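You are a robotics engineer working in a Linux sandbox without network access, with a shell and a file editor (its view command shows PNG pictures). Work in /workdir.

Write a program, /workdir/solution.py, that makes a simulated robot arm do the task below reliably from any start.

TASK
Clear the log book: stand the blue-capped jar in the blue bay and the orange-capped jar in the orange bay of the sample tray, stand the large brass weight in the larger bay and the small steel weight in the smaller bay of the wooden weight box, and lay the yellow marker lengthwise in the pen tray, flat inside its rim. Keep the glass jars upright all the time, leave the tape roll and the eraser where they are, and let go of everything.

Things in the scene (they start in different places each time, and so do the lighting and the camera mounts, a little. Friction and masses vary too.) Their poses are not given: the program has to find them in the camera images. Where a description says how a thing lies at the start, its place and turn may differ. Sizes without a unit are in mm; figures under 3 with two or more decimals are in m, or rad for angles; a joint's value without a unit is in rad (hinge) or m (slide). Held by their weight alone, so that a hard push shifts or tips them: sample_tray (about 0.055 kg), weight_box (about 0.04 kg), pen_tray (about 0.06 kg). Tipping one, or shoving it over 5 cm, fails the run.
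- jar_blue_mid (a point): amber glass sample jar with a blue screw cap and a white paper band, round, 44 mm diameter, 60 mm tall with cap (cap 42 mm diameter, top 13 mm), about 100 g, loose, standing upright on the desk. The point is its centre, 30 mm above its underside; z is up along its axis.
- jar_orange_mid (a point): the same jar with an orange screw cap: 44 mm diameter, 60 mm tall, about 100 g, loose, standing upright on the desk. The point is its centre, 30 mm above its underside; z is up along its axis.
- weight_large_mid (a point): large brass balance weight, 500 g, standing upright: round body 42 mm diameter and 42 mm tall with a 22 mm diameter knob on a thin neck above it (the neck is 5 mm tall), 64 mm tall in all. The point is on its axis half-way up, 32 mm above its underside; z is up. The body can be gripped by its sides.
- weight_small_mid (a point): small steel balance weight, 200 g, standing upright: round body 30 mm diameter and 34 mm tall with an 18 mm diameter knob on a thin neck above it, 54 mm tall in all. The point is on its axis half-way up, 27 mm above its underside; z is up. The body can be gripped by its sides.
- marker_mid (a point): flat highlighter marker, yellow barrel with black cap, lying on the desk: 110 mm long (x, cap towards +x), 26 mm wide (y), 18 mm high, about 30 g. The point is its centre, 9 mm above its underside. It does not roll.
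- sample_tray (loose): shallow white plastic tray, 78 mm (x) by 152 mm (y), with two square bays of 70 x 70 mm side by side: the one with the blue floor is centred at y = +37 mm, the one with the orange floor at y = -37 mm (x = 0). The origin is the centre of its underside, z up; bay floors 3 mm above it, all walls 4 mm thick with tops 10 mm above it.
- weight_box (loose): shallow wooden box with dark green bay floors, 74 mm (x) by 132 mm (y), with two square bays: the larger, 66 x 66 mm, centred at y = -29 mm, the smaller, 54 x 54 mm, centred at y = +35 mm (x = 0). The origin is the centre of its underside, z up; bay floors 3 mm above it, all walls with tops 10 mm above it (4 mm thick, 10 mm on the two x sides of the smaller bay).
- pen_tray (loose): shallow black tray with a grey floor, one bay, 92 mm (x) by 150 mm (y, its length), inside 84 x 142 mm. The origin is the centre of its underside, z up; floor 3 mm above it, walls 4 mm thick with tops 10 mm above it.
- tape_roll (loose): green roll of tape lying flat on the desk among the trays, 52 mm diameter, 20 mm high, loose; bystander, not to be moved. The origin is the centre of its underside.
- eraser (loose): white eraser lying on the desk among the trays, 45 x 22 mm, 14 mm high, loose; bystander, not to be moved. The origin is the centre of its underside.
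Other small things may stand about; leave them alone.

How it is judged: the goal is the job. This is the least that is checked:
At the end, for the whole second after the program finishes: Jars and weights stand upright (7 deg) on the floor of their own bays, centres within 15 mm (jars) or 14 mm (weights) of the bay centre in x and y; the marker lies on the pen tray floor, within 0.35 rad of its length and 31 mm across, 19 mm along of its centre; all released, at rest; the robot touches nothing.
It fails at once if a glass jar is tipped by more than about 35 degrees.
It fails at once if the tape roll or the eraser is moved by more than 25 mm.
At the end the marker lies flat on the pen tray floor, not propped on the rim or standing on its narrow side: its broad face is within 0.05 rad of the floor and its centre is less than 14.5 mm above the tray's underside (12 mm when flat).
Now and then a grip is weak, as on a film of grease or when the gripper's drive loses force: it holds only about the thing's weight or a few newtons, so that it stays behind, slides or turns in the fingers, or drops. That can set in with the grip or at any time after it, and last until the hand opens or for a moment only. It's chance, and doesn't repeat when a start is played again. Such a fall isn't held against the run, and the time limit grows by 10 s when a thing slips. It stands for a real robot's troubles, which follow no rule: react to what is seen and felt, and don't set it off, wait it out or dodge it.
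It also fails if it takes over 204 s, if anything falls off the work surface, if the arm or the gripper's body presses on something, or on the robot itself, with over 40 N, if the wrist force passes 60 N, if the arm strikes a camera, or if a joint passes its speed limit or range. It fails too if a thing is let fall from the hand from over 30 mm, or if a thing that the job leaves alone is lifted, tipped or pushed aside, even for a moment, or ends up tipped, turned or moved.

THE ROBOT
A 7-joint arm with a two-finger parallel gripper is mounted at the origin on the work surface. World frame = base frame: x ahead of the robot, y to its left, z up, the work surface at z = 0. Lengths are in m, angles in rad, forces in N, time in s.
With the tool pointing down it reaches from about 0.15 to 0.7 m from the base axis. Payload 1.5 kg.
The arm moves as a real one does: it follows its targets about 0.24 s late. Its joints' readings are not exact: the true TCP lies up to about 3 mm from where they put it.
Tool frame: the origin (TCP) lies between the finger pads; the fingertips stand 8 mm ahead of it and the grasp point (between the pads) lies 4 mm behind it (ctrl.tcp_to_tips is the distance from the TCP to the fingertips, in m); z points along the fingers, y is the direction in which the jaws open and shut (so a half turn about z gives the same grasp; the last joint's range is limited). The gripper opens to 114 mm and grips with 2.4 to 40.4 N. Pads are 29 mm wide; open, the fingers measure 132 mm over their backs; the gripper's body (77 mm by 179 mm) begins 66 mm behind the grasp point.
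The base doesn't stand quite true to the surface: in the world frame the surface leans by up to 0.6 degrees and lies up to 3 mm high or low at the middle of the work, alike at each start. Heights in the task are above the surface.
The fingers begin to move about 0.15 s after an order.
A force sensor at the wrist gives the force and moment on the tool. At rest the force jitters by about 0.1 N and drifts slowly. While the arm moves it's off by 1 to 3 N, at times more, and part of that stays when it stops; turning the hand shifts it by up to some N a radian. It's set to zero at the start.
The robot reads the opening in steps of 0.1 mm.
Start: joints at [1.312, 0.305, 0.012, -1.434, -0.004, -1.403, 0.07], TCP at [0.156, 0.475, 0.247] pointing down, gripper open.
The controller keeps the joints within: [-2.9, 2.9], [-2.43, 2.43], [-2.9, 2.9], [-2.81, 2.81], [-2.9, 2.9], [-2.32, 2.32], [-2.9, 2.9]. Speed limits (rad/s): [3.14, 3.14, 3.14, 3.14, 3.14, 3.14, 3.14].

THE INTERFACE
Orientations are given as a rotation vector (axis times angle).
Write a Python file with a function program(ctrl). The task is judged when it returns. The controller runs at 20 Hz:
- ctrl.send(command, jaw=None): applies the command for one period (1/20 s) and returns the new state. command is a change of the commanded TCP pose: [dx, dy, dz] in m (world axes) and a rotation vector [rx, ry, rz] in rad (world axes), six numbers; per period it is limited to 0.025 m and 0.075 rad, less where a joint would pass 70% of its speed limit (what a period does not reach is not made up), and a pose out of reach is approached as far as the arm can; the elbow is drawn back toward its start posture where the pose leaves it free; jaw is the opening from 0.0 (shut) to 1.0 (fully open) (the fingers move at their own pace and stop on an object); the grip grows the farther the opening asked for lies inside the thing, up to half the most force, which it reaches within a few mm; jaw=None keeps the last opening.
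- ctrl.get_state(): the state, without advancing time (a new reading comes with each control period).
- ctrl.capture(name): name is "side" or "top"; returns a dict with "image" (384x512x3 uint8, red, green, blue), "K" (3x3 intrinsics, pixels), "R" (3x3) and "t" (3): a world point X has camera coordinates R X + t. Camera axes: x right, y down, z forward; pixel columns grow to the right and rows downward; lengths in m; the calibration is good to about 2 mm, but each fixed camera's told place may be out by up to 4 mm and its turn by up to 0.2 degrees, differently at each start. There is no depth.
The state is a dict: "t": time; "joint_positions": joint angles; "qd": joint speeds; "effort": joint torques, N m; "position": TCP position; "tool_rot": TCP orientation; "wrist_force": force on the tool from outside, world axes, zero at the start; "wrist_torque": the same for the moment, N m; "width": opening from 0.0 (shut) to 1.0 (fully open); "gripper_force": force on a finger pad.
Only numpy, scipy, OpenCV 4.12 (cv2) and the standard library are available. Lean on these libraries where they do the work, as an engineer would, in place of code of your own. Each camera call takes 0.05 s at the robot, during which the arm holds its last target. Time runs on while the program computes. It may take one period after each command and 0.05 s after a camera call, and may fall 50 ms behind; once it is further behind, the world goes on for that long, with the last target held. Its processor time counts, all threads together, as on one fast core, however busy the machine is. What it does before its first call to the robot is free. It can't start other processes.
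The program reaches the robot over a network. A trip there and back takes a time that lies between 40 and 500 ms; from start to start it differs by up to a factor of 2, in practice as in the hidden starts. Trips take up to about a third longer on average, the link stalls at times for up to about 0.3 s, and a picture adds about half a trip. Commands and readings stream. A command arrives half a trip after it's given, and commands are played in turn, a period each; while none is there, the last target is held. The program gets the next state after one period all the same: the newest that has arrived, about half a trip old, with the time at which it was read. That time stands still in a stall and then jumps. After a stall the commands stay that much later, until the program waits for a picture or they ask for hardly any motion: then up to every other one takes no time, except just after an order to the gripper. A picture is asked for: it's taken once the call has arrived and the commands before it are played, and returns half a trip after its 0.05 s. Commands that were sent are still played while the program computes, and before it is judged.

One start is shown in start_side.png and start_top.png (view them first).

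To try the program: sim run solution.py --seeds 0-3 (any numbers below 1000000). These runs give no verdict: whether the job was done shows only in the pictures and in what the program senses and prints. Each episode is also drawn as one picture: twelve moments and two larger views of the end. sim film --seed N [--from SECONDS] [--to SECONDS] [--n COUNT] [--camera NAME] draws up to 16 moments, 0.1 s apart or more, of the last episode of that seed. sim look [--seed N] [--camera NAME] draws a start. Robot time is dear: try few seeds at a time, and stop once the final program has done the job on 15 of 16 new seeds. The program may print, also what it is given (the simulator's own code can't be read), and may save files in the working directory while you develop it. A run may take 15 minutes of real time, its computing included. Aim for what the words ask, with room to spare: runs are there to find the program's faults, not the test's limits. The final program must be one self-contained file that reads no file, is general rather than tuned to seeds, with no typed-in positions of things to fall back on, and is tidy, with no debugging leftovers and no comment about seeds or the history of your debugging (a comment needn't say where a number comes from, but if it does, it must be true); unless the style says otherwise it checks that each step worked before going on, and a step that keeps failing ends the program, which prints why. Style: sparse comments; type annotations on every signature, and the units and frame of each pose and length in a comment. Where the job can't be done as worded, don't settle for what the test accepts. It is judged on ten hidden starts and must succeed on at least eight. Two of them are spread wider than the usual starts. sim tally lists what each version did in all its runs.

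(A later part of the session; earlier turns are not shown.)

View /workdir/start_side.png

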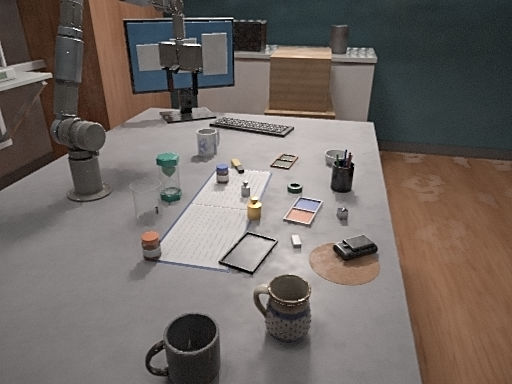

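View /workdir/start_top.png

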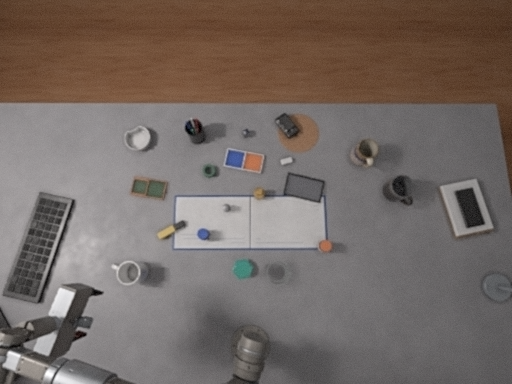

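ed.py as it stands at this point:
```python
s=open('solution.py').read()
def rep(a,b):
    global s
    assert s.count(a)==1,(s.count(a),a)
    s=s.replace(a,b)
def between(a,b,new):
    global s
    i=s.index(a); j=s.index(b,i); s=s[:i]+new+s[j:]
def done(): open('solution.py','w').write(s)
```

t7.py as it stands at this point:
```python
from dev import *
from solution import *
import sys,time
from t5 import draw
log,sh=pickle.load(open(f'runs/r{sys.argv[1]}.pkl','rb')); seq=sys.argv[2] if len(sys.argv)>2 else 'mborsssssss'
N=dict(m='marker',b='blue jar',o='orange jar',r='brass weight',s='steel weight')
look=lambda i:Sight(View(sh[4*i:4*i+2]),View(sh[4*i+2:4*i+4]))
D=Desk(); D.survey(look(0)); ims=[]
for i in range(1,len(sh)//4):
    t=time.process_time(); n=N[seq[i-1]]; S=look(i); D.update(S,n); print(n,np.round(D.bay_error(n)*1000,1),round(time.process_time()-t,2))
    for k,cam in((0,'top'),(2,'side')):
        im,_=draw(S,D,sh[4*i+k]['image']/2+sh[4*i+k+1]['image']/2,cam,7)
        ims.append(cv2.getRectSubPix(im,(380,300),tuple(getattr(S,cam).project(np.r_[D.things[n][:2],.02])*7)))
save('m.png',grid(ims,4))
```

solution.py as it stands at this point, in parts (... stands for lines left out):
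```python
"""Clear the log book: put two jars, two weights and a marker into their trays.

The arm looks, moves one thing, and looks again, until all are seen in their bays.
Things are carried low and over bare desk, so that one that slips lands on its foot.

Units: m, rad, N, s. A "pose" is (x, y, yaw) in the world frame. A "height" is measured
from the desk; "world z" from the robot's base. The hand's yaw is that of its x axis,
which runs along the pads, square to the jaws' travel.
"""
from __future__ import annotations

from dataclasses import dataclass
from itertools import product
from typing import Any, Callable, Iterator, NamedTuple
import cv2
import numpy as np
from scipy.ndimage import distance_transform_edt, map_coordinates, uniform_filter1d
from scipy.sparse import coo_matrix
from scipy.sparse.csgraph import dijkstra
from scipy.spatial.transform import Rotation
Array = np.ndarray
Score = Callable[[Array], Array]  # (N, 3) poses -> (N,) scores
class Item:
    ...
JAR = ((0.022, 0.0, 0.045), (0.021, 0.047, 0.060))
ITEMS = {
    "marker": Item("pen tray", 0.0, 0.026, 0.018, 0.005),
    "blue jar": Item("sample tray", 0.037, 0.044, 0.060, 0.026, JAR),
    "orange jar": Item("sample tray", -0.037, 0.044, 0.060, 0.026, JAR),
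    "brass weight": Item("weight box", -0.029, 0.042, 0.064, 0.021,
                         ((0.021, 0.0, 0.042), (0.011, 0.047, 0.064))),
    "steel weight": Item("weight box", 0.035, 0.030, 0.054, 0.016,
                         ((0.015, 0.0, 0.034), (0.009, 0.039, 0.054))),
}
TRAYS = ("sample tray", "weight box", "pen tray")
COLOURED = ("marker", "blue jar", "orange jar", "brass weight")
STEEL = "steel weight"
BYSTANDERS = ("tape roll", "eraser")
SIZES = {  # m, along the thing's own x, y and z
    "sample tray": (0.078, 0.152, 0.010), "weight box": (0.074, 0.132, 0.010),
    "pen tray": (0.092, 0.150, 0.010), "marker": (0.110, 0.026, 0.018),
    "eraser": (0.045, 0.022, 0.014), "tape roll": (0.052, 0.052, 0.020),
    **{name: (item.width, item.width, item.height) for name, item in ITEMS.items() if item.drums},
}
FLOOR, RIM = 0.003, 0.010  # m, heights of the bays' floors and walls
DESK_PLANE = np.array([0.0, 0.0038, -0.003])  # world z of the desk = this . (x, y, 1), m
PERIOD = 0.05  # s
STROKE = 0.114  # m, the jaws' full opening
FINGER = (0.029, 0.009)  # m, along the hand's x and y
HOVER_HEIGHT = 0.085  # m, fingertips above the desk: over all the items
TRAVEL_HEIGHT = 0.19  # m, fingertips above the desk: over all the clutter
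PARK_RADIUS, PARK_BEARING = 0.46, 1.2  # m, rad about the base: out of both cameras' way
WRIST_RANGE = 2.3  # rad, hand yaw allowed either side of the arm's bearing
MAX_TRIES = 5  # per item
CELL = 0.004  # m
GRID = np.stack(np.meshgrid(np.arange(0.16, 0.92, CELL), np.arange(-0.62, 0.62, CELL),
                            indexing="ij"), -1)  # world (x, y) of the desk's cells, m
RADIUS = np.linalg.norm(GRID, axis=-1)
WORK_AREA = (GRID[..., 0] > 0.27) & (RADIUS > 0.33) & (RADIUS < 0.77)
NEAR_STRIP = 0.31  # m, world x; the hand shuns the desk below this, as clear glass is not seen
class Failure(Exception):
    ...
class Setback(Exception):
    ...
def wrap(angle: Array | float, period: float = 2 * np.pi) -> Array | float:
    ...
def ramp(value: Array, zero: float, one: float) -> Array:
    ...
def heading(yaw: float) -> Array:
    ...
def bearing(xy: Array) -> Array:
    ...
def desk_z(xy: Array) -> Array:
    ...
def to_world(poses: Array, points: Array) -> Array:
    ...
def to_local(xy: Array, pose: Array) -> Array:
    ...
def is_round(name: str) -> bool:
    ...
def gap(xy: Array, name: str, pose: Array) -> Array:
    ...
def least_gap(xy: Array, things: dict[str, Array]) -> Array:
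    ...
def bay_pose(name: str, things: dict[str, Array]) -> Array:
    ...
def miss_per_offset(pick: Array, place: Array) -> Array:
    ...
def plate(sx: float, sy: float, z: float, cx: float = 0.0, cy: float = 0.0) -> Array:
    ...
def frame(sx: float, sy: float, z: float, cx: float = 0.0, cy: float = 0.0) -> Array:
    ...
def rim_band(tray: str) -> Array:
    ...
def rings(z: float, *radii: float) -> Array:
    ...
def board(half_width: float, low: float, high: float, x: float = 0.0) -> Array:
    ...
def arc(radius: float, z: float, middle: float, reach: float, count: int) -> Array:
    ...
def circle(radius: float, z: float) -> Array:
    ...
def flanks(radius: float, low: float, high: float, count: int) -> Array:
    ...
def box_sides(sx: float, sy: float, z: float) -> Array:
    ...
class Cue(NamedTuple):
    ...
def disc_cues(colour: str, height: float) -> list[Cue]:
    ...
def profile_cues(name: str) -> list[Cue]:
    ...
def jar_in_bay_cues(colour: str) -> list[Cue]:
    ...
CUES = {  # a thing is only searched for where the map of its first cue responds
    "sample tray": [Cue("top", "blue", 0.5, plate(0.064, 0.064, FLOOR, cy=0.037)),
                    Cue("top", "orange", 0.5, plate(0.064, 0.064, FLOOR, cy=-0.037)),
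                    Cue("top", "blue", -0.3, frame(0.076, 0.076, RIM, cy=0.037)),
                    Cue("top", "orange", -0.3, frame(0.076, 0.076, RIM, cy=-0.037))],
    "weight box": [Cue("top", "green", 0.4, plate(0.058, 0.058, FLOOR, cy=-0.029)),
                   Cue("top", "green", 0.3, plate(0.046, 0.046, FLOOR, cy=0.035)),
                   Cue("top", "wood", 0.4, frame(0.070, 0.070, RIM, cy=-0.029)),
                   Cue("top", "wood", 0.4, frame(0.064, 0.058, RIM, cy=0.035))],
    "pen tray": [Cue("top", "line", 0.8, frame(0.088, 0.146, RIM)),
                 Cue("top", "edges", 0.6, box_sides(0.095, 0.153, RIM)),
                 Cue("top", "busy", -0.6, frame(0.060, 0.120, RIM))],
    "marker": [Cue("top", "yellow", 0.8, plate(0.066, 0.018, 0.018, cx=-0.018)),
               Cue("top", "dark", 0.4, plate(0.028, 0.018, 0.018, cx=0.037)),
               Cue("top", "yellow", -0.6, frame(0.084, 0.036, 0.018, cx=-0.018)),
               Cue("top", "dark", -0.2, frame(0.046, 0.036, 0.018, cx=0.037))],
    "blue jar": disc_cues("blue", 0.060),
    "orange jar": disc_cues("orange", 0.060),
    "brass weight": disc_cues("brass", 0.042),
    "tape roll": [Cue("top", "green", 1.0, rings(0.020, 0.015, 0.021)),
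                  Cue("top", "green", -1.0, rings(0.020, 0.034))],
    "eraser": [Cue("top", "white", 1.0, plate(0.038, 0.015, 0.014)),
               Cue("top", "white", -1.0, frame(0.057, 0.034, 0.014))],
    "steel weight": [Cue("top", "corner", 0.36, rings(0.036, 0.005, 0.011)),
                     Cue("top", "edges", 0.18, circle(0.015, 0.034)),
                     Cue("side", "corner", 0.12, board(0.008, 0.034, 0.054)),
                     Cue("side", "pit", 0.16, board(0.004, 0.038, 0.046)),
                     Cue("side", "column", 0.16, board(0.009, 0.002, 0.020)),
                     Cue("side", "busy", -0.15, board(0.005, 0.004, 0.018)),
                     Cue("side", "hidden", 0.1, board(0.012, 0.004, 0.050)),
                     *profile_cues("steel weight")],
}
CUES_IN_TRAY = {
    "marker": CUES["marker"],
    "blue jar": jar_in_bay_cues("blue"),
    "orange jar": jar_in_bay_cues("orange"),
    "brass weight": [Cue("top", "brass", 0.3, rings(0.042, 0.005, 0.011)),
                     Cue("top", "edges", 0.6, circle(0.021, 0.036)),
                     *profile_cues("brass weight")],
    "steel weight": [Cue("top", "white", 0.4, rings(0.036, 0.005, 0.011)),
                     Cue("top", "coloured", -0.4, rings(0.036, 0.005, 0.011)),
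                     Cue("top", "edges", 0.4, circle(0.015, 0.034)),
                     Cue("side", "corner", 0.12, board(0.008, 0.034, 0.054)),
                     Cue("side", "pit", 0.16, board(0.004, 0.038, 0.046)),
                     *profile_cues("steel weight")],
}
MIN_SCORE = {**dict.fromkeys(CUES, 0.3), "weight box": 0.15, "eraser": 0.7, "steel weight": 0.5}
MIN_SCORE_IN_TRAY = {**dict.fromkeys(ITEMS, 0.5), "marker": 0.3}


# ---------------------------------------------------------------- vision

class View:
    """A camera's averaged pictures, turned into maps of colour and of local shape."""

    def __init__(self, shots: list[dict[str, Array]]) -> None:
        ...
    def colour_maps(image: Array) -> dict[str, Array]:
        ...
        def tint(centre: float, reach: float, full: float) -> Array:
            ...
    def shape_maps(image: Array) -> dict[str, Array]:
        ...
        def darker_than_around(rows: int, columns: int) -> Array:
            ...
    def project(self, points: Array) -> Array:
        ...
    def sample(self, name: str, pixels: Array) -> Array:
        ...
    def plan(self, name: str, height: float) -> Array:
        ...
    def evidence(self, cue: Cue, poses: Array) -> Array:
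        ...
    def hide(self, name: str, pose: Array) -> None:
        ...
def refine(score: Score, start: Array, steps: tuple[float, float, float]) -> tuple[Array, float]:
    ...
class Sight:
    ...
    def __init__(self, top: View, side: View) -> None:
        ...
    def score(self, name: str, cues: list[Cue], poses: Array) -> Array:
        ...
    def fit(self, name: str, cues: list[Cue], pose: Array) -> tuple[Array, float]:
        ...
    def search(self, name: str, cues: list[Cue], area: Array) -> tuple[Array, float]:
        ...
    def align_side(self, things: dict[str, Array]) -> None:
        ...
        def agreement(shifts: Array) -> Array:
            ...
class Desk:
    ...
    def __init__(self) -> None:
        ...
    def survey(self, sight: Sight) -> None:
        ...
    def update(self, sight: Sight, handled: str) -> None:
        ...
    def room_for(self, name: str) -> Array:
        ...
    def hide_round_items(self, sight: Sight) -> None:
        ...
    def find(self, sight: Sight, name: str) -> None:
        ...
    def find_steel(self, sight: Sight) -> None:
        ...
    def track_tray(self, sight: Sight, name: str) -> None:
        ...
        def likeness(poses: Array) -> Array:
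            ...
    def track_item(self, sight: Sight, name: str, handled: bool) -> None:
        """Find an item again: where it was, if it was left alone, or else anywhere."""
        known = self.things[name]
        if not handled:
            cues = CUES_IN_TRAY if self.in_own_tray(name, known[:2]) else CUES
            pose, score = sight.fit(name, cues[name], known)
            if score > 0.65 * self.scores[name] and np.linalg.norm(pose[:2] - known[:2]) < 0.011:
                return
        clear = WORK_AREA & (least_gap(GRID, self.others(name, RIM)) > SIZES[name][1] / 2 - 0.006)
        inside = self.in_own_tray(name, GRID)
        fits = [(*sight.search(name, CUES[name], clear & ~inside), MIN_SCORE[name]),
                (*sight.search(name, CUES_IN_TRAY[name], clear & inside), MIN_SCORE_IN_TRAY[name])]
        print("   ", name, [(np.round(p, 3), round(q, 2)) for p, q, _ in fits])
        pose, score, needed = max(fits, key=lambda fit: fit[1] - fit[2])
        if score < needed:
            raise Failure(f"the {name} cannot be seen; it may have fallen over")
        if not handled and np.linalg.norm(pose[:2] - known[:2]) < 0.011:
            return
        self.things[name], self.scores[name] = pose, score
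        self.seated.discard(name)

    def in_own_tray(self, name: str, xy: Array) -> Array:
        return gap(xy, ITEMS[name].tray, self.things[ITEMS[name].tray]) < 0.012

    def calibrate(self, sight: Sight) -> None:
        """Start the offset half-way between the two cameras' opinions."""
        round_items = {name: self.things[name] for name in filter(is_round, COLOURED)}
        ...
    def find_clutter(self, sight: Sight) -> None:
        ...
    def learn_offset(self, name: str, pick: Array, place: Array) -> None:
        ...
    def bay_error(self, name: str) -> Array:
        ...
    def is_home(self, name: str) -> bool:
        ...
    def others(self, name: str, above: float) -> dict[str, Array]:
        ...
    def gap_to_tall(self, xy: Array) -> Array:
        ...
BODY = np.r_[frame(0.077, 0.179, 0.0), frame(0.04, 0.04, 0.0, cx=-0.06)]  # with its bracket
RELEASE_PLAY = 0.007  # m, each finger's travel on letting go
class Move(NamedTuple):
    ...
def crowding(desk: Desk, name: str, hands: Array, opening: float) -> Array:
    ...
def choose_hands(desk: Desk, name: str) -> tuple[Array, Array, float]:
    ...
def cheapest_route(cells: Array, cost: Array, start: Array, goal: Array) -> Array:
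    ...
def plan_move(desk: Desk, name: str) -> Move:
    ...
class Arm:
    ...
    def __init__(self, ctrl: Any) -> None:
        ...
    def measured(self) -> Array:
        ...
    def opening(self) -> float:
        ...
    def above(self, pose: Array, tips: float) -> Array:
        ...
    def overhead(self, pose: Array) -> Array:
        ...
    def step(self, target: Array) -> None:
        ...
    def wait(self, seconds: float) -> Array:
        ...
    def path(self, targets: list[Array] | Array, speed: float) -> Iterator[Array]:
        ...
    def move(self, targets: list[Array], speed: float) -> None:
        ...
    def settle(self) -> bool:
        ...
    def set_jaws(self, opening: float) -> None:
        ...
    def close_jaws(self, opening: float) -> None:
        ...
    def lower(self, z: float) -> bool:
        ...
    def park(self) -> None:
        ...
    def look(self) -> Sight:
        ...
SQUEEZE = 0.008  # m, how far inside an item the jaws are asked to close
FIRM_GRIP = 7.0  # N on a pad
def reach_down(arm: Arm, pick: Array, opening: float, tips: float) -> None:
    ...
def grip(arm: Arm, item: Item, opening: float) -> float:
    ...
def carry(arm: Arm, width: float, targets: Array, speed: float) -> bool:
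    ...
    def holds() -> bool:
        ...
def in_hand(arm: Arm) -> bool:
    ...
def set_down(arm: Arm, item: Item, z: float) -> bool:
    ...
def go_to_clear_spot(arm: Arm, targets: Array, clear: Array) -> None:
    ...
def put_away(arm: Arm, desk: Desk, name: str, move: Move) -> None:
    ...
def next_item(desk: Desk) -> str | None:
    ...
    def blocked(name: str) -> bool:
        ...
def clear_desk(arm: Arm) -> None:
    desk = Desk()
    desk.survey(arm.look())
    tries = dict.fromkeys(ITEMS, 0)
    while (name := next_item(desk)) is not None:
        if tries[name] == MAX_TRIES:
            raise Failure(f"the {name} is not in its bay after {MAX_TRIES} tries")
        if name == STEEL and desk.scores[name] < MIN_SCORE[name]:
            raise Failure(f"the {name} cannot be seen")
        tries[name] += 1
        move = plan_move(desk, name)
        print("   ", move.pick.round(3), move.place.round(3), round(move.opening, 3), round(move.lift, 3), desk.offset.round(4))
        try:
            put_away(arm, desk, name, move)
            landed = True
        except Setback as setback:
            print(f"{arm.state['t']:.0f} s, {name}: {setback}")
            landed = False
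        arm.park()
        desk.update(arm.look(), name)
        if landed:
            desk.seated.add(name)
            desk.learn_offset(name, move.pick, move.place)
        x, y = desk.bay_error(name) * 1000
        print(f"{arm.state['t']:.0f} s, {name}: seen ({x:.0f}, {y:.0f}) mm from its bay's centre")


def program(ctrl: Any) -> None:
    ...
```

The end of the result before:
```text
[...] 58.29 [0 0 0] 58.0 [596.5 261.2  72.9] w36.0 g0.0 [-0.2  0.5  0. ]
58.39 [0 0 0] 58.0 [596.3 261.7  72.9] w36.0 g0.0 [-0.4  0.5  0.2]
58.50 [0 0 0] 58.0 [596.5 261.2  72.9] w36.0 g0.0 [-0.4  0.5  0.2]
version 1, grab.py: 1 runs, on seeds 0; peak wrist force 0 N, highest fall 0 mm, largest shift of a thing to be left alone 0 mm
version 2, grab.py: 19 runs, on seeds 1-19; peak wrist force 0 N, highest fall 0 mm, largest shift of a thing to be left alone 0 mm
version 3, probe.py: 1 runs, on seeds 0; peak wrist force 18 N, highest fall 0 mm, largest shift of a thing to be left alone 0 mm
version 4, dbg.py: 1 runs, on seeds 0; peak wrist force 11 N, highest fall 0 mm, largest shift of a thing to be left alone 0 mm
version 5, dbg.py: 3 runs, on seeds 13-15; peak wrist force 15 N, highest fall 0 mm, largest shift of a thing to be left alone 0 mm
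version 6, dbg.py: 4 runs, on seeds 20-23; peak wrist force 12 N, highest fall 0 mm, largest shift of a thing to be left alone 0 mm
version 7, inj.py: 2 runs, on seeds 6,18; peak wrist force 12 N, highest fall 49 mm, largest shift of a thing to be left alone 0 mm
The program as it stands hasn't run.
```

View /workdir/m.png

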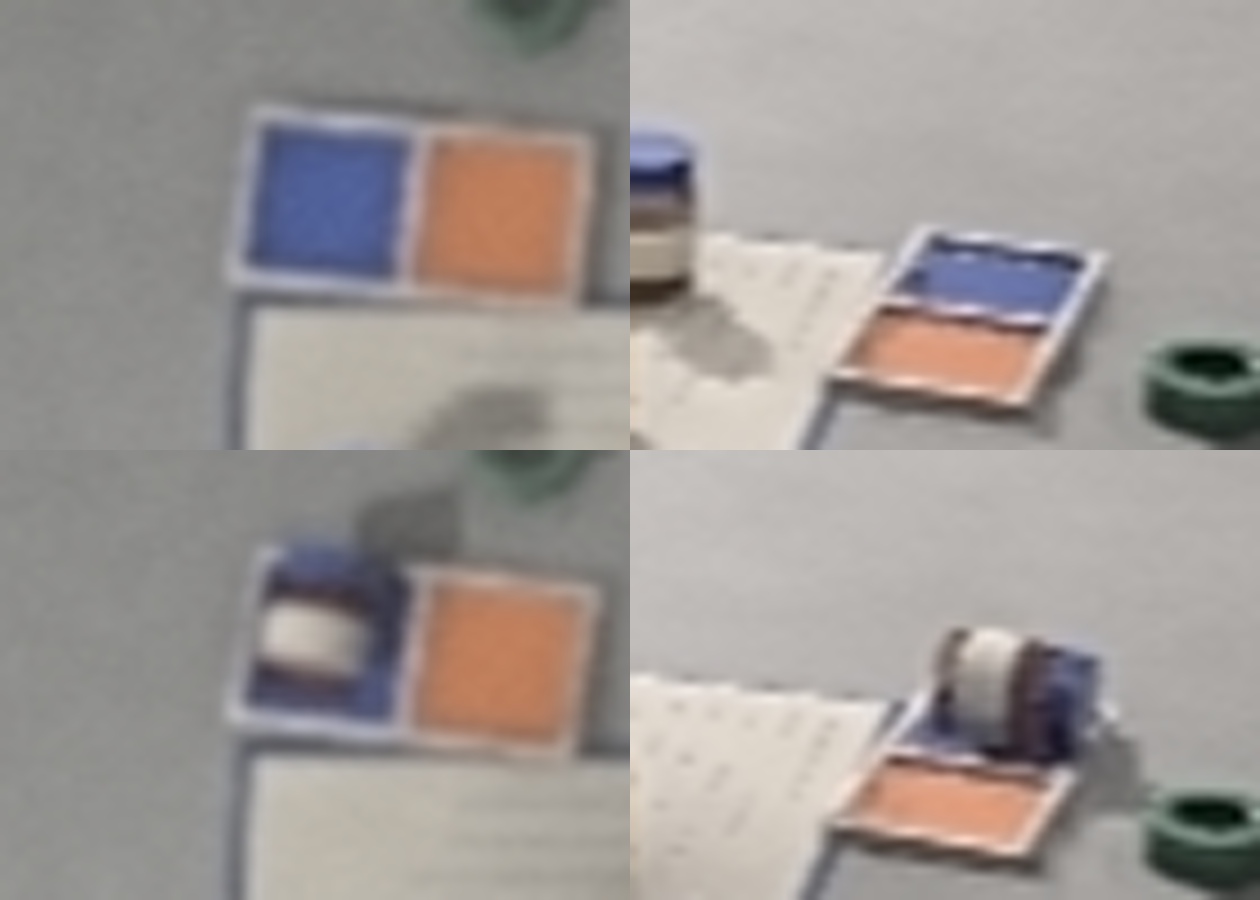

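```bash
cd /workdir; python3 - <<'E'
import ed
from ed import *
rep('''        pose, score, needed = max(fits, key=lambda fit: fit[1] - fit[2])
''','''        if name in self.seated and fits[1][1] >= fits[1][2]:
            del fits[0]
        pose, score, needed = max(fits, key=lambda fit: fit[1] - fit[2])
''')
between('        clear = WORK_AREA & (least_gap(GRID, self.others(name, RIM))','    def in_own_tray(','''        pose, score = self.search_item(sight, name)
        if handled or np.linalg.norm(pose[:2] - known[:2]) >= NUDGE:
            self.things[name], self.scores[name] = pose, score
            if not handled:
                self.seated.discard(name)

    def search_item(self, sight: Sight, name: str) -> tuple[Array, float]:
        """An item's pose and score, in its own tray or anywhere else."""
        room = WORK_AREA & (least_gap(GRID, self.others(name, RIM)) > SIZES[name][1] / 2 - 0.006)
        tray = self.in_own_tray(name, GRID)
        inside = sight.search(name, CUES_IN_TRAY[name], room & tray)
        outside = sight.search(name, CUES[name], room & ~tray)
        lead_inside, lead_outside = inside[1] - MIN_SCORE_IN_TRAY[name], outside[1] - MIN_SCORE[name]
        if lead_inside >= 0 and (name in self.seated or lead_inside > lead_outside):
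            return inside
        if lead_outside >= 0:
            return outside
        raise Failure(f"the {name} cannot be seen; it may have fallen over")

''')
rep('np.linalg.norm(pose[:2] - known[:2]) < 0.011','np.linalg.norm(pose[:2] - known[:2]) < NUDGE')
rep('''MIN_SCORE_IN_TRAY = {**dict.fromkeys(ITEMS, 0.5), "marker": 0.3}
''','''MIN_SCORE_IN_TRAY = {**dict.fromkeys(ITEMS, 0.5), "marker": 0.3}
NUDGE = 0.011  # m; an item left alone and seen within this of its place has not moved
''')
rep('''            landed = True
''','''            desk.seated.add(name)
''')
rep('''            landed = False
''','''            desk.seated.discard(name)
''')
rep('''        if landed:
            desk.seated.add(name)
''','''        if name in desk.seated:
''')
rep('''        if not handled:
            cues = CUES_IN_TRAY if''','''        if not handled:
            cues = CUES_IN_TRAY if''')
ed.s=''.join(l for l in ed.s.splitlines(True) if not (l.lstrip().startswith(('print("   ','print(f"   '))))
done()
E
awk 'length>100{print FILENAME": "FNR": "length}' solution.py; python3 -m pyflakes solution.py 2>&1 | head; sed -n '335,900p' solution.py
```

```text
solution.py: 428: 101
solution.py: 486: 103
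solution.py: 520: 101
solution.py: 880: 103
        return {"edges": doubled / (contrast * (contrast + 0.06))[..., None],  # twice the angle
                "busy": contrast / (contrast + 0.06), "corner": corner / (corner + 0.08),
                "pit": ramp(pit, 0.05, 0.4), "line": ramp(pit, 0.05, 0.6),
                "column": ramp(darker_than_around(3, 19), 0.05, 0.3),
                "white": ramp(bright, 0.1, 0.5), "hidden": np.zeros_like(grey)}

    def project(self, points: Array) -> Array:
        """World points (..., 3) -> pixels (..., 2)."""
        rays = points @ (self.k @ self.rot).T + self.k @ self.t
        return rays[..., :2] / rays[..., 2:] + self.shift

    def sample(self, name: str, pixels: Array) -> Array:
        return cv2.remap(self.maps[name], pixels.astype(np.float32), None, cv2.INTER_LINEAR)

    def plan(self, name: str, height: float) -> Array:
        """A map laid out on GRID, for things at that height."""
        return self.sample(name, self.project(np.dstack([GRID, desk_z(GRID) + height])))

    def evidence(self, cue: Cue, poses: Array) -> Array:
        if cue.map != "edges":
            return self.sample(cue.map, self.project(to_world(poses, cue.points))).mean(1)
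        start, end = (self.project(to_world(poses, points)) for points in cue.points)
        du, dv = np.moveaxis(end - start, -1, 0)
        edges = self.sample("edges", start)
        across = edges[..., 0] * (dv * dv - du * du) - edges[..., 1] * 2 * du * dv
        return (across / (du * du + dv * dv)).mean(1)

    def hide(self, name: str, pose: Array) -> None:
        """Blank out a round item, so that it is not taken for part of another."""
        for radius, low, high in ITEMS[name].drums:
            rims = np.r_[rings(low, radius + 0.003), rings(high, radius + 0.003)]
            hull = cv2.convexHull(self.project(to_world(pose[None], rims)).round().astype(np.int32))
            cv2.fillConvexPoly(self.maps["hidden"], hull, 1.0)
        for key in ("edges", "busy", "corner", "pit", "column"):
            self.maps[key][self.maps["hidden"] > 0] = 0


def refine(score: Score, start: Array, steps: tuple[float, float, float]) -> tuple[Array, float]:
    """Climb to the best score nearby on ever finer grids; a step of 0 holds that value."""
    offsets = np.array(list(product(*(np.arange(-2, 3) * s if s else (0.0,) for s in steps))))
    best = start
    for level in (1, 1, 2, 4, 8):
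        trials = best + offsets / level
        scores = score(trials)
        best = trials[scores.argmax()]
    return best, float(scores.max())


class Sight:
    """One look at the desk through both cameras; poses are as the top camera has them."""

    def __init__(self, top: View, side: View) -> None:
        self.top, self.side = top, side

    def score(self, name: str, cues: list[Cue], poses: Array) -> Array:
        if is_round(name):
            poses = np.c_[poses[:, :2], bearing(self.side.centre[:2] - poses[:, :2])]
        return sum(cue.weight * getattr(self, cue.camera).evidence(cue, poses) for cue in cues)

    def fit(self, name: str, cues: list[Cue], pose: Array) -> tuple[Array, float]:
        steps = (0.002, 0.002, 0.0 if is_round(name) else 0.05)
        return refine(lambda poses: self.score(name, cues, poses), pose, steps)

    def search(self, name: str, cues: list[Cue], area: Array) -> tuple[Array, float]:
        """The best pose within a mask on GRID, and its score."""
        reach = np.ones((2 * round(np.abs(cues[0].points[:, :2]).max(1).min() / CELL) + 3,) * 2)
        area = area & (cv2.dilate(self.top.plan(cues[0].map, 0.02), reach.astype(np.uint8)) > 0.25)
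        stride = 2 if name in TRAYS else 1
        cells = GRID[::stride, ::stride][area[::stride, ::stride]]
        if not len(cells):
            return np.zeros(3), -np.inf
        span = np.pi if name in ("pen tray", "eraser") else 2 * np.pi
        starts = []
        for yaw in [0.0] if is_round(name) else np.arange(0, span, 0.13 if name in TRAYS else 0.3):
            poses = np.c_[cells, np.full(len(cells), yaw)]
            scores = self.score(name, cues, poses)
            starts += [(scores[i], poses[i]) for i in np.argsort(-scores)[:4]]
        starts.sort(key=lambda start: -start[0])
        return max((self.fit(name, cues, pose) for _, pose in starts[:4]), key=lambda fit: fit[1])

    def align_side(self, things: dict[str, Array]) -> None:
        """Shift the side view so that it agrees with the top view on these round items."""
        cues = {name: profile_cues(name) for name in things}

        def agreement(shifts: Array) -> Array:
            scores = []
            for shift in shifts:
                self.side.shift = shift[:2]
                scores.append(sum(self.score(name, cues[name], pose[None])[0]
                                  for name, pose in things.items()))
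            return np.array(scores)

        shifts = np.array(list(product(range(-5, 6), range(-4, 5), (0,))), float)
        self.side.shift = refine(agreement, shifts[agreement(shifts).argmax()], (0.5, 0.5, 0))[0][:2]


class Desk:
    """What is known of the desk, kept up to date by looking."""

    def __init__(self) -> None:
        self.things: dict[str, Array] = {}  # poses as the top camera has them
        self.seated: set[str] = set()  # items last set down at the height of their bay's floor
        self.scores: dict[str, float] = {}  # how well each item matched when it was found
        self.prints: dict[str, Array] = {}  # the edges along each empty tray's rim
        self.side_shift = np.zeros(2)  # pixels
        self.offset = np.zeros(2)  # m, world: the arm's (x, y) less the top camera's
        self.offset_cov = np.diag((0.003, 0.0045)) ** 2  # m^2
        self.tall_gap = np.ones(WORK_AREA.shape)  # m, from each cell to what may be tall

    def survey(self, sight: Sight) -> None:
        """Find everything on the first look."""
        for name in TRAYS:
            self.find(sight, name)
            spots = sight.top.project(to_world(self.things[name][None], rim_band(name)))
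            self.prints[name] = sight.top.sample("edges", spots)
        for name in COLOURED:
            self.find(sight, name)
        self.calibrate(sight)
        self.find_clutter(sight)
        self.find_steel(sight)

    def update(self, sight: Sight, handled: str) -> None:
        """Find the trays and items again after one item was handled."""
        sight.side.shift = self.side_shift
        for name in TRAYS:
            self.track_tray(sight, name)
        for name in COLOURED:
            self.track_item(sight, name, name == handled)
        if handled == STEEL or self.in_own_tray(STEEL, self.things[STEEL][:2]):
            self.hide_round_items(sight)
            self.track_item(sight, STEEL, handled == STEEL)
        else:
            self.find_steel(sight)

    def room_for(self, name: str) -> Array:
        """Cells of the work area where a thing's centre could be, outside the trays."""
        return WORK_AREA & (least_gap(GRID, self.others(name, 0.0)) > SIZES[name][1] / 2 - 0.005)

    def hide_round_items(self, sight: Sight) -> None:
        for name in filter(is_round, COLOURED):
            sight.side.hide(name, self.things[name])

    def find(self, sight: Sight, name: str) -> None:
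        pose, score = sight.search(name, CUES[name], self.room_for(name))
        if score < MIN_SCORE[name]:
            raise Failure(f"the {name} cannot be seen")
        self.things[name], self.scores[name] = pose, score

    def find_steel(self, sight: Sight) -> None:
        """Take the best guess: the grey weight may be half hidden until the rest are moved."""
        self.hide_round_items(sight)
        self.things[STEEL], self.scores[STEEL] = sight.search(STEEL, CUES[STEEL], self.room_for(STEEL))

    def track_tray(self, sight: Sight, name: str) -> None:
        """Follow a tray by matching its rim to the way it looked at first."""
        band, known = rim_band(name), self.things[name]

        def likeness(poses: Array) -> Array:
            edges = sight.top.sample("edges", sight.top.project(to_world(poses, band)))
            return -np.linalg.norm(edges - self.prints[name], axis=-1).mean(1)

        pose, score = refine(likeness, known, (0.004, 0.004, 0.06))
        if score > likeness(known[None])[0] + 0.02:
            self.things[name] = pose

    def track_item(self, sight: Sight, name: str, handled: bool) -> None:
        """Find an item again: where it was, if it was left alone, or else anywhere."""
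        known = self.things[name]
        if not handled:
            cues = CUES_IN_TRAY if self.in_own_tray(name, known[:2]) else CUES
            pose, score = sight.fit(name, cues[name], known)
            if score > 0.65 * self.scores[name] and np.linalg.norm(pose[:2] - known[:2]) < NUDGE:
                return
        pose, score = self.search_item(sight, name)
        if handled or np.linalg.norm(pose[:2] - known[:2]) >= NUDGE:
            self.things[name], self.scores[name] = pose, score
            if not handled:
                self.seated.discard(name)

    def search_item(self, sight: Sight, name: str) -> tuple[Array, float]:
        """An item's pose and score, in its own tray or anywhere else."""
        room = WORK_AREA & (least_gap(GRID, self.others(name, RIM)) > SIZES[name][1] / 2 - 0.006)
        tray = self.in_own_tray(name, GRID)
        inside = sight.search(name, CUES_IN_TRAY[name], room & tray)
        outside = sight.search(name, CUES[name], room & ~tray)
        lead_inside, lead_outside = inside[1] - MIN_SCORE_IN_TRAY[name], outside[1] - MIN_SCORE[name]
        if lead_inside >= 0 and (name in self.seated or lead_inside > lead_outside):
            return inside
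        if lead_outside >= 0:
            return outside
        raise Failure(f"the {name} cannot be seen; it may have fallen over")

    def in_own_tray(self, name: str, xy: Array) -> Array:
        return gap(xy, ITEMS[name].tray, self.things[ITEMS[name].tray]) < 0.012

    def calibrate(self, sight: Sight) -> None:
        """Start the offset half-way between the two cameras' opinions."""
        round_items = {name: self.things[name] for name in filter(is_round, COLOURED)}
        sight.align_side(round_items)
        side = sight.side
        self.side_shift = side.shift
        depth = np.mean([side.rot[2, :2] @ pose[:2] for pose in round_items.values()]) + side.t[2]
        self.offset = 0.5 * side.shift[0] * depth / side.k[0, 0] * side.rot[0, :2]

    def find_clutter(self, sight: Sight) -> None:
        """Find the bystanders, and the clutter that the gripper's body must keep off."""
        for name in BYSTANDERS:
            pose, score = sight.search(name, CUES[name], self.room_for(name))
            if score > MIN_SCORE[name]:
                self.things[name] = pose
        marked = (sight.top.plan("dark", 0.0) > 0.6) | (sight.top.plan("busy", 0.0) > 0.45)
        outskirts = (GRID[..., 0] < NEAR_STRIP + 0.015) | (RADIUS > 0.7)
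        clutter = (marked & outskirts & (least_gap(GRID, self.things) > 0.02)).astype(np.uint8)
        for operation in (cv2.MORPH_CLOSE, cv2.MORPH_OPEN):
            clutter = cv2.morphologyEx(clutter, operation, np.ones((7, 7), np.uint8))
        self.tall_gap = distance_transform_edt(clutter == 0) * CELL

    def learn_offset(self, name: str, pick: Array, place: Array) -> None:
        """Kalman update from where an item moved between two hand poses is now seen."""
        miss = place[:2] - self.things[name][:2]
        if np.linalg.norm(miss) > 0.018:
            return
        model = miss_per_offset(pick, place)
        noise = 0.0045 if is_round(name) else 0.003  # m
        spread = model @ self.offset_cov @ model.T + np.eye(2) * noise ** 2
        gain = self.offset_cov @ model.T @ np.linalg.inv(spread)
        self.offset = self.offset + gain @ miss
        self.offset_cov = (np.eye(2) - gain @ model) @ self.offset_cov

    def bay_error(self, name: str) -> Array:
        """An item's (x, y) in its bay's frame."""
        return to_local(self.things[name][:2], bay_pose(name, self.things))

    def is_home(self, name: str) -> bool:
        across, along = np.abs(self.bay_error(name))
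        if is_round(name):  # felt on the floor, it is known to stand clear of the walls
            return max(across, along) < (0.013 if name in self.seated else 0.008)
        skew = abs(wrap(self.things[name][2] - self.things["pen tray"][2] - np.pi / 2, np.pi))
        inside = across + SIZES[name][0] / 2 * np.sin(skew) < 0.028 and along < 0.016
        return name in self.seated and skew < 0.25 and inside  # only touch shows that it lies flat

    def others(self, name: str, above: float) -> dict[str, Array]:
        """The other things that are taller than the given height."""
        return {n: pose for n, pose in self.things.items() if n != name and SIZES[n][2] > above}

    def gap_to_tall(self, xy: Array) -> Array:
        cells = np.moveaxis((xy - GRID[0, 0]) / CELL, -1, 0)
        return map_coordinates(self.tall_gap, cells, order=1, mode="nearest")


# ---------------------------------------------------------------- planning

BODY = np.r_[frame(0.077, 0.179, 0.0), frame(0.04, 0.04, 0.0, cx=-0.06)]  # with its bracket
RELEASE_PLAY = 0.007  # m, each finger's travel on letting go


class Move(NamedTuple):
    """One item's move; hand poses and route are as the top camera has them."""
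    pick: Array
    place: Array
    opening: float  # m, of the jaws on the way down
    route: Array  # (N, 2) world points
    clear: Array  # (N,) whether the item could be set down at each of them
    lift: float  # m, height of the item's underside on the way


def crowding(desk: Desk, name: str, hands: Array, opening: float) -> Array:
    """Cost of (N, 3) hand poses at an item's gripping height: 0 with room to spare."""
    fingers = np.concatenate([frame(*FINGER, 0.0, cy=side * (opening + FINGER[1]) / 2)
                              for side in (-1, 1)])
    in_the_way = desk.others(name, ITEMS[name].tips - 0.004)
    finger_gap = least_gap(to_world(hands, fingers)[..., :2], in_the_way).min(1)
    body = to_world(hands, BODY)[..., :2]
    body_gap = desk.gap_to_tall(body)
    off_range = np.abs(hands[:, 2] - bearing(hands[:, :2])) > WRIST_RANGE
    return (6 * ramp(finger_gap, 0.025, -0.005) ** 3 + 2 * ramp(body_gap.min(1), 0.035, 0.0) ** 2
            + 10 * (body_gap < CELL).mean(1) + 1e3 * off_range
            + 2 * ramp(body[..., 0].min(1) - NEAR_STRIP, 0.025, -0.05))


def choose_hands(desk: Desk, name: str) -> tuple[Array, Array, float]:
    """Hand poses to pick and to place an item, and the opening to come down with."""
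    item, pose, bay = ITEMS[name], desk.things[name], bay_pose(name, desk.things)
    if is_round(name):
        yaws = np.arange(-np.pi, np.pi, np.pi / 12)
        picks, places = (np.array([(*at[:2], yaw) for yaw in yaws]) for at in (pose, bay))
        place_cost = np.zeros(len(places))
    else:
        turns = np.arange(-2, 3) * np.pi
        picks = np.array([(*pose[:2], wrap(pose[2], np.pi) + turn) for turn in turns])
        shifts, turns = np.array(list(product((-0.006, 0.0, 0.006), turns))).T
        places = np.c_[bay[:2] + np.outer(shifts, heading(bay[2])),
                       wrap(bay[2] + np.pi / 2, np.pi) + turns]
        place_cost = 30 * np.abs(shifts)
    place_cost += crowding(desk, name, places, item.width + 2 * RELEASE_PLAY)
    plays = np.array([0.020, 0.015, 0.011, 0.008])  # m, between each pad and the item
    pick_cost = np.array([crowding(desk, name, picks, item.width + 2 * play)
                          + 2.5 * ((plays[0] - play) / np.ptp(plays)) ** 2 for play in plays])
    if name == STEEL:  # its y is seen less surely, so let the jaws centre that
        pick_cost += 0.6 * np.sin(picks[:, 2]) ** 2
    turning = 0.2 * np.abs(picks[:, 2:] - places[:, 2])
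    twist = 0.05 * np.abs(picks[:, 2:] - bearing(pose[:2]))
    models = np.array([[miss_per_offset(pick, place) for place in places] for pick in picks])
    scatter = np.einsum("abij,jk,abik->ab", models, desk.offset_cov, models) / 0.005 ** 2
    total = pick_cost[..., None] + place_cost + turning + twist + scatter
    play, pick, place = np.unravel_index(total.argmin(), total.shape)
    return picks[pick], places[place], item.width + 2 * plays[play]


def cheapest_route(cells: Array, cost: Array, start: Array, goal: Array) -> Array:
    """World points (N, 2) from start to goal over a grid of cells with a cost per m."""
    index = np.arange(cost.size).reshape(cost.shape)
    links = [(index[1:], index[:-1]), (index[:, 1:], index[:, :-1]),
             (index[1:, 1:], index[:-1, :-1]), (index[1:, :-1], index[:-1, 1:])]
    a, b = (np.concatenate([link[end].ravel() for link in links]) for end in (0, 1))
    points, cost = cells.reshape(-1, 2), cost.ravel()
    weights = np.linalg.norm(points[a] - points[b], axis=1) * (cost[a] + cost[b])
    node, last = (int(np.linalg.norm(points - xy, axis=1).argmin()) for xy in (start, goal))
    _, onward = dijkstra(coo_matrix((weights, (a, b)), (cost.size,) * 2), directed=False,
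                         indices=last, return_predecessors=True)
    route = []
    while node != last:
        node = onward[node]
        route.append(points[node])
    return np.array([start, *route[:-1], goal])


def plan_move(desk: Desk, name: str) -> Move:
    item = ITEMS[name]
    pick, place, opening = choose_hands(desk, name)
    sweep = max(np.hypot(item.width / 2 + FINGER[1], FINGER[0] / 2), SIZES[name][0] / 2 + 0.002)
    standing = desk.others(name, 0.03)
    cells = GRID[::2, ::2]
    bystanders = {n: pose for n, pose in desk.things.items() if n in BYSTANDERS}
    half_length = SIZES[name][0] / 2
    tall_gap = np.minimum(desk.gap_to_tall(cells), cells[..., 0] - NEAR_STRIP)
    cost = (1 + 60 * ramp(least_gap(cells, standing) - sweep, 0.035, 0.0) ** 2
            + 6 * ramp(least_gap(cells, desk.others(name, 0.0)) - half_length, 0.02, 0.0)
            + 20 * ramp(least_gap(cells, bystanders) - half_length, 0.02, -0.02)
            + 30 * ramp(tall_gap, 0.12, 0.07) + 30 * ramp(RADIUS[::2, ::2], 0.7, 0.76))
    route = cheapest_route(cells, cost, pick[:2], place[:2])
    lift = max(item.height - item.tips + 0.007, 0.032)  # the fingers pass over it if it drops
    unsure = name != STEEL and desk.scores[STEEL] < 0.6
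    if unsure or least_gap(route, standing).min() < sweep + 0.006:
        lift = max(SIZES[other][2] for other in standing) + 0.014
    clear = least_gap(route, desk.others(name, 0.0)) > half_length + 0.008
    clear[[0, -1]] = True
    return Move(pick, place, opening, route, clear, lift)


# ---------------------------------------------------------------- the arm

class Arm:
    """Hand motions with the tool pointing down; a target is the TCP's world (x, y, z, yaw)."""

    def __init__(self, ctrl: Any) -> None:
        self.ctrl = ctrl
        self.state = ctrl.get_state()
        self.jaw = STROKE  # m, the opening asked for
        self.target = np.zeros(4)
        self.move([np.array([-0.01, 0.01, 0.01, 0.0])], 0.1)  # the reading finds the command
        self.wait(1.2)
        self.target = self.measured()

    def measured(self) -> Array:
        x_axis = Rotation.from_rotvec(self.state["tool_rot"]).apply((1, 0, 0))
        yaw = self.target[3] + wrap(bearing(x_axis) - self.target[3])
        return np.r_[self.state["position"], yaw]

    def opening(self) -> float:
        return self.state["width"] * STROKE

    def above(self, pose: Array, tips: float) -> Array:
        """The target that puts the fingertips at a height over a pose."""
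        return np.r_[pose[:2], desk_z(pose[:2]) + tips + self.ctrl.tcp_to_tips, pose[2]]

    def overhead(self, pose: Array) -> Array:
        """A target at travel height over a pose, drawn in where the arm would be stretched."""
        scale = min(1.0, 0.63 / np.linalg.norm(pose[:2]))
        return self.above(pose * (scale, scale, 1.0), TRAVEL_HEIGHT)

    def step(self, target: Array) -> None:
        change = target - self.target
        self.state = self.ctrl.send(np.r_[change[:3], 0.0, 0.0, change[3]], self.jaw / STROKE)
        self.target = target

    def wait(self, seconds: float) -> Array:
        """Hold still, and return the mean wrist force meanwhile."""
        forces = []
        for _ in range(round(seconds / PERIOD)):
            self.step(self.target)
            forces.append(self.state["wrist_force"])
        return np.mean(forces, 0)

    def path(self, targets: list[Array] | Array, speed: float) -> Iterator[Array]:
        """One target per period through the given ones, with ends and corners eased."""
        points = np.vstack([self.target, *targets])
        legs = np.diff(points, axis=0)
        seconds = np.maximum(np.linalg.norm(legs[:, :3], axis=1) / speed, np.abs(legs[:, 3]) / 1.1)
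        times = np.r_[0.0, np.cumsum(seconds + 1e-6)]
        ticks = np.arange(-0.2, times[-1] + 0.3, PERIOD)
        line = np.stack([np.interp(ticks, times, column) for column in points.T], 1)
        return iter(uniform_filter1d(line, 9, axis=0, mode="nearest"))

    def move(self, targets: list[Array], speed: float) -> None:
        for target in self.path(targets, speed):
            self.step(target)

    def settle(self) -> bool:
        """Wait for the arm to arrive, making up motion that was cut short; say if it did."""
        goal = self.target
        for _ in range(3):
            for _ in range(30):
                error = np.abs(self.measured() - goal)
                if error[:3].max() < 0.002 and error[3] < 0.02:
                    return True
                self.step(goal)
            self.target = self.measured()
            self.move([goal], 0.1)
        self.wait(0.8)
        return bool(np.linalg.norm((self.measured() - goal)[:3]) < 0.005)

    def set_jaws(self, opening: float) -> None:
        """Open the jaws and wait until they are there."""
        self.jaw = min(opening, STROKE)
        for _ in range(60):
            if abs(self.opening() - self.jaw) < 0.002:
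                return
            self.step(self.target)
        raise Failure("the jaws do not open")

    def close_jaws(self, opening: float) -> None:
        """Close the jaws until they stand still, on something or at that opening."""
        self.jaw, start = opening, self.opening()
        history = [start] * 4
        for _ in range(60):
            self.step(self.target)
            history.append(self.opening())
            stopped = self.state["gripper_force"] > 1.0 or history[-1] < opening + 0.001
            if stopped and np.ptp(history[-5:]) < 0.0003:
                return

    def lower(self, z: float) -> bool:
        """Feel the way down to a world z; stop on contact and say whether there was any.

        The target never runs far ahead of the last reading, which bounds the force
        however late the readings are.
        """
        resting = self.wait(0.2)[2]
        for _ in range(300):
            now = self.measured()[2]
            enough = 2.0 if now < z + 0.012 else 5.0  # N; contact higher up is not expected
            touched = self.state["wrist_force"][2] - resting > enough
            if touched or now < z + 0.001:
                self.step(np.r_[self.target[:2], now if touched else z, self.target[3]])
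                self.wait(0.2)
                return touched
            lowest = max(z - 0.002, now - 0.008, self.target[2] - 0.0009)
            self.step(np.r_[self.target[:2], min(lowest, self.target[2]), self.target[3]])
        raise Failure("the hand does not come down")

    def park(self) -> None:
        """Rise straight up, then swing out of the cameras' view."""
        here = self.target[[0, 1, 3]]
        if self.target[2] < self.above(here, HOVER_HEIGHT)[2]:
            self.move([self.above(here, HOVER_HEIGHT)], 0.12)
        side = np.copysign(PARK_BEARING, here[1])
        aside = np.r_[PARK_RADIUS * heading(side), np.clip(here[2], side - 1.8, side + 1.8)]
        self.move([self.overhead(here), self.above(aside, TRAVEL_HEIGHT + 0.03)], 0.35)
        if not self.settle():
            raise Failure("the arm does not get out of the cameras' way")

    def look(self) -> Sight:
        top, side = ([self.ctrl.capture(name) for _ in range(2)] for name in ("top", "side"))
        return Sight(View(top), View(side))


# ---------------------------------------------------------------- the job

SQUEEZE = 0.008  # m, how far inside an item the jaws are asked to close
FIRM_GRIP = 7.0  # N on a pad


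def reach_down(arm: Arm, pick: Array, opening: float, tips: float) -> None:
    """Bring the open fingers down to a height at a hand pose."""
    arm.jaw = opening
    arm.move([arm.overhead(pick), arm.above(pick, HOVER_HEIGHT)], 0.35)
    if not arm.settle():
        raise Setback("it is out of reach")
    arm.set_jaws(opening)
    resting = arm.wait(0.1)
    for target in arm.path([arm.above(pick, max(tips, 0.013))], 0.05):
        arm.step(target)
        if np.linalg.norm(arm.state["wrist_force"] - resting) > 7.0:
            raise Setback("the fingers met something on the way down")
    if not arm.settle():
        raise Setback("the fingers did not get down beside it")
    goal = arm.above(pick, tips)
    if goal[2] < arm.target[2] - 0.001 and arm.lower(goal[2]):  # the desk may be this close
        arm.move([arm.target + (0, 0, 0.003, 0)], 0.03)
        arm.settle()


def grip(arm: Arm, item: Item, opening: float) -> float:
    """Close on an item and return the width at which it is firmly held."""
    for _ in range(2):
        arm.close_jaws(item.width - SQUEEZE)
        width, force = arm.opening(), arm.state["gripper_force"]
        if abs(width - item.width) < 0.004 and force > FIRM_GRIP:
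            return width
        complaint = f"poor grip, {width * 1000:.0f} mm wide with {force:.0f} N"
        arm.set_jaws(opening)
    raise Setback(complaint)


def carry(arm: Arm, width: float, targets: Array, speed: float) -> bool:
    """Follow the targets while the grip lasts, and say whether the item got there."""
    def holds() -> bool:
        return abs(arm.opening() - width) < 0.0012 and arm.state["gripper_force"] > FIRM_GRIP

    for target in arm.path(targets, speed):
        arm.step(target)
        if not holds():
            return False
    return arm.settle() and holds()


def in_hand(arm: Arm) -> bool:
    return arm.opening() > arm.jaw + 0.001


def set_down(arm: Arm, item: Item, z: float) -> bool:
    """Lower the item until it stands and let go; say whether that was felt at world z."""
    touched = in_hand(arm) and arm.lower(z - 0.005)
    error = arm.measured()[2] - z
    arm.set_jaws(item.width + 2 * RELEASE_PLAY)
    return touched and error < 0.004


def go_to_clear_spot(arm: Arm, targets: Array, clear: Array) -> None:
    """With a failing grip, move along the route to the nearest place to set an item down."""
    here = np.linalg.norm(targets[:, :2] - arm.target[:2], axis=1).argmin()
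    spots = np.flatnonzero(clear)
    spot = spots[np.abs(spots - here).argmin()]
    if spot != here and in_hand(arm):
        for target in arm.path(targets[np.linspace(here, spot, abs(spot - here) + 1, dtype=int)], 0.1):
            arm.step(target)
            if not in_hand(arm):
                break
    arm.wait(0.7)


def put_away(arm: Arm, desk: Desk, name: str, move: Move) -> None:
    """Move an item to its bay and feel it stand on the floor, or raise a Setback."""
    item, offset = ITEMS[name], np.r_[desk.offset, 0.0]
    in_tray = least_gap(move.pick[:2], {tray: desk.things[tray] for tray in TRAYS}) < 0
    base = FLOOR if in_tray else 0.0
    reach_down(arm, move.pick + offset, move.opening, base + item.tips)
    width = grip(arm, item, move.opening)
    tips = arm.measured()[2] - arm.above(move.pick + offset, base)[2]  # m above its underside
    poses = np.c_[move.route, np.linspace(move.pick[2], move.place[2], len(move.route))] + offset
    targets = np.array([arm.above(pose, move.lift + tips) for pose in poses])
    if not (carry(arm, width, targets[:1], 0.06) and carry(arm, width, targets[1:], 0.13)):
        state = f"{arm.opening() * 1000:.1f} mm wide with {arm.state['gripper_force']:.0f} N"
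        go_to_clear_spot(arm, targets, move.clear)
        set_down(arm, item, arm.above(arm.target[[0, 1, 3]], tips)[2])
```

```bash
cd /workdir; python3 - <<'E'
from ed import *
rep('''        self.side.shift = refine(agreement, shifts[agreement(shifts).argmax()], (0.5, 0.5, 0))[0][:2]
''','''        rough = shifts[agreement(shifts).argmax()]
        self.side.shift = refine(agreement, rough, (0.5, 0.5, 0.0))[0][:2]
''')
rep('''        self.things[STEEL], self.scores[STEEL] = sight.search(STEEL, CUES[STEEL], self.room_for(STEEL))
''','''        room = self.room_for(STEEL)
        self.things[STEEL], self.scores[STEEL] = sight.search(STEEL, CUES[STEEL], room)
''')
rep('''        lead_inside, lead_outside = inside[1] - MIN_SCORE_IN_TRAY[name], outside[1] - MIN_SCORE[name]
''','''        lead_inside = inside[1] - MIN_SCORE_IN_TRAY[name]
        lead_outside = outside[1] - MIN_SCORE[name]
''')
rep('''        for target in arm.path(targets[np.linspace(here, spot, abs(spot - here) + 1, dtype=int)], 0.1):
''','''        stretch = np.linspace(here, spot, abs(spot - here) + 1).round().astype(int)
        for target in arm.path(targets[stretch], 0.1):
''')
rep('''        self.move([np.array([-0.01, 0.01, 0.01, 0.0])], 0.1)  # the reading finds the command
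''','''        # The reading agrees with the commanded pose only once the arm has moved.
        self.move([np.array([-0.01, 0.01, 0.01, 0.0])], 0.1)
''')
rep('''        self.jaw, start = opening, self.opening()
        history = [start] * 4
''','''        self.jaw = opening
        history = [self.opening()] * 4
''')
rep('''with ends and corners eased."""''','''at a speed in m/s, with eased corners."""''')
rep('''cx=-0.06)]  # with its bracket''','''cx=-0.06)]  # m, hand frame''')
rep('''BODY = np.r_''','''# The outline of the gripper's body and of the bracket on its side.
BODY = np.r_''')
rep('''        """An item's (x, y) in its bay's frame."""''','''        """An item's (x, y) in its bay's frame, m."""''')
rep('''Units: m, rad, N, s. A "pose"''','''Units: m, rad, N, s throughout. A "pose"''')
rep('''is (x, y, yaw) in the world frame. A "height" is measured
from the desk; "world z" from the robot's base. The hand's yaw is that of its x axis,
which runs along the pads, square to the jaws' travel.''','''is (x, y, yaw) in the world frame. A "height"
is measured from the desk, a "world z" from the robot's base. The hand's yaw is that of
its x axis, which runs along the pads, square to the jaws' travel.''')
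done()
E
python3 -c "import solution as s; print(s.WORK_AREA.sum())"; OMP_NUM_THREADS=1 python3 t7.py 9 mmbborrss; md5sum solution.py; sim run solution.py --seeds 100-103; sim run solution.py --seeds 104-107
```

```text
30485
marker [-265.2 -179.7] 0.23
marker [ 0.2 -2.3] 0.24
blue jar [-20.8 148.6] 0.2
blue jar [-1.2  3.5] 0.2
orange jar [-1.5  1.7] 0.2
brass weight [-64.8 -75.3] 0.2
brass weight [3.8 4.4] 0.19
steel weight [-103.7 -417. ] 0.19
steel weight [5.2 4. ] 0.19
61d46ec53f37a1ca18b49388aa0708c7  solution.py
seed 100: ran (116.07 s, 2.27 s of it while the program computed)
  peaks (forces smoothed over 0.04 s; joint_speed as a share of its limit): {'wrist_N': 13.41, 'joint_speed': 0.43}
  printed:
    25 s, marker: seen (-1, 6) mm from its bay's centre
    46 s, blue jar: seen (0, 1) mm from its bay's centre
    67 s, orange jar: seen (-2, 6) mm from its bay's centre
    88 s, brass weight: seen (0, -2) mm from its bay's centre
    113 s, steel weight: seen (0, -2) mm from its bay's centre
    Done: all five things are seen in their bays.
seed 101: ran (127.72 s, 2.47 s of it while the program computed)
  peaks (forces smoothed over 0.04 s; joint_speed as a share of its limit): {'wrist_N': 12.78, 'joint_speed': 0.3}
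  printed:
    24 s, marker: seen (1, -1) mm from its bay's centre
    46 s, blue jar: seen (2, 5) mm from its bay's centre
    67 s, orange jar: seen (2, 9) mm from its bay's centre
    89 s, brass weight: seen (1, -1) mm from its bay's centre
    100 s, steel weight: the carry was broken off, with the grip 29.5 mm wide with 5 N
    104 s, steel weight: seen (-186, 46) mm from its bay's centre
    125 s, steel weight: seen (-0, 2) mm from its bay's centre
    Done: all five things are seen in their bays.
seed 102: ran (137.47 s, 2.38 s of it while the program computed)
  peaks (forces smoothed over 0.04 s; joint_speed as a share of its limit): {'wrist_N': 16.89, 'joint_speed': 0.56}
  printed:
    29 s, marker: seen (-3, 1) mm from its bay's centre
    50 s, blue jar: seen (1, 3) mm from its bay's centre
    74 s, orange jar: seen (2, 1) mm from its bay's centre
    85 s, brass weight: the carry was broken off, with the grip 39.1 mm wide with 11 N
    88 s, brass weight: seen (-266, -265) mm from its bay's centre
    112 s, brass weight: seen (1, 3) mm from its bay's centre
    134 s, steel weight: seen (-1, 5) mm from its bay's centre
    Done: all five things are seen in their bays.
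seed 103: ran (142.42 s, 2.66 s of it while the program computed)
  peaks (forces smoothed over 0.04 s; joint_speed as a share of its limit): {'wrist_N': 14.82, 'joint_speed': 0.33}
  printed:
    27 s, marker: seen (0, -1) mm from its bay's centre
    38 s, blue jar: the carry was broken off, with the grip 41.8 mm wide with 9 N
    42 s, blue jar: seen (-101, -124) mm from its bay's centre
    52 s, blue jar: the carry was broken off, with the grip 41.6 mm wide with 8 N
    56 s, blue jar: seen (-101, -124) mm from its bay's centre
    75 s, blue jar: seen (-1, -5) mm from its bay's centre
    97 s, orange jar: seen (0, 9) mm from its bay's centre
    119 s, brass weight: seen (-3, -1) mm from its bay's centre
    139 s, steel weight: seen (1, -0) mm from its bay's centre
    Done: all five things are seen in their bays.
seed 100 drawn, picture: /workdir/pics/film_35_100.png
seed 101 drawn, picture: /workdir/pics/film_35_101.png
seed 102 drawn, picture: /workdir/pics/film_35_102.png
seed 103 drawn, picture: /workdir/pics/film_35_103.png
4 run
seed 104: ran (109.06 s, 2.12 s of it while the program computed)
  peaks (forces smoothed over 0.04 s; joint_speed as a share of its limit): {'wrist_N': 12.61, 'joint_speed': 0.27}
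  printed:
    24 s, marker: seen (9, -2) mm from its bay's centre
    45 s, blue jar: seen (-4, 5) mm from its bay's centre
    63 s, orange jar: seen (-3, 3) mm from its bay's centre
    85 s, brass weight: seen (-1, 4) mm from its bay's centre
    106 s, steel weight: seen (-1, 3) mm from its bay's centre
    Done: all five things are seen in their bays.
seed 105: ran (128.12 s, 2.48 s of it while the program computed)
  peaks (forces smoothed over 0.04 s; joint_speed as a share of its limit): {'wrist_N': 17.14, 'joint_speed': 0.53}
  printed:
    31 s, marker: seen (4, 3) mm from its bay's centre
    56 s, blue jar: seen (2, -0) mm from its bay's centre
    77 s, orange jar: seen (2, 4) mm from its bay's centre
    100 s, brass weight: seen (-0, 0) mm from its bay's centre
    125 s, steel weight: seen (-1, 1) mm from its bay's centre
    Done: all five things are seen in their bays.
seed 106: ran (111.45 s, 2.33 s of it while the program computed)
  peaks (forces smoothed over 0.04 s; joint_speed as a share of its limit): {'wrist_N': 13.19, 'joint_speed': 0.33}
  printed:
    24 s, marker: seen (-4, -2) mm from its bay's centre
    44 s, blue jar: seen (3, 5) mm from its bay's centre
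    66 s, orange jar: seen (2, 1) mm from its bay's centre
    89 s, brass weight: seen (5, 1) mm from its bay's centre
    109 s, steel weight: seen (2, -1) mm from its bay's centre
    Done: all five things are seen in their bays.
seed 107: ran (112.0 s, 2.38 s of it while the program computed)
  peaks (forces smoothed over 0.04 s; joint_speed as a share of its limit): {'wrist_N': 12.61, 'joint_speed': 0.26}
  printed:
    25 s, marker: seen (7, 4) mm from its bay's centre
    45 s, blue jar: it was not felt to land at the height of the bay's floor
    48 s, blue jar: seen (-1, 1) mm from its bay's centre
    68 s, orange jar: seen (-0, 5) mm from its bay's centre
    88 s, brass weight: seen (-1, -1) mm from its bay's centre
    109 s, steel weight: seen (-1, -4) mm from its bay's centre
    Done: all five things are seen in their bays.
seed 104 drawn, picture: /workdir/pics/film_39_104.png
seed 105 drawn, picture: /workdir/pics/film_39_105.png
seed 106 drawn, picture: /workdir/pics/film_39_106.png
seed 107 drawn, picture: /workdir/pics/film_39_107.png
4 run
```

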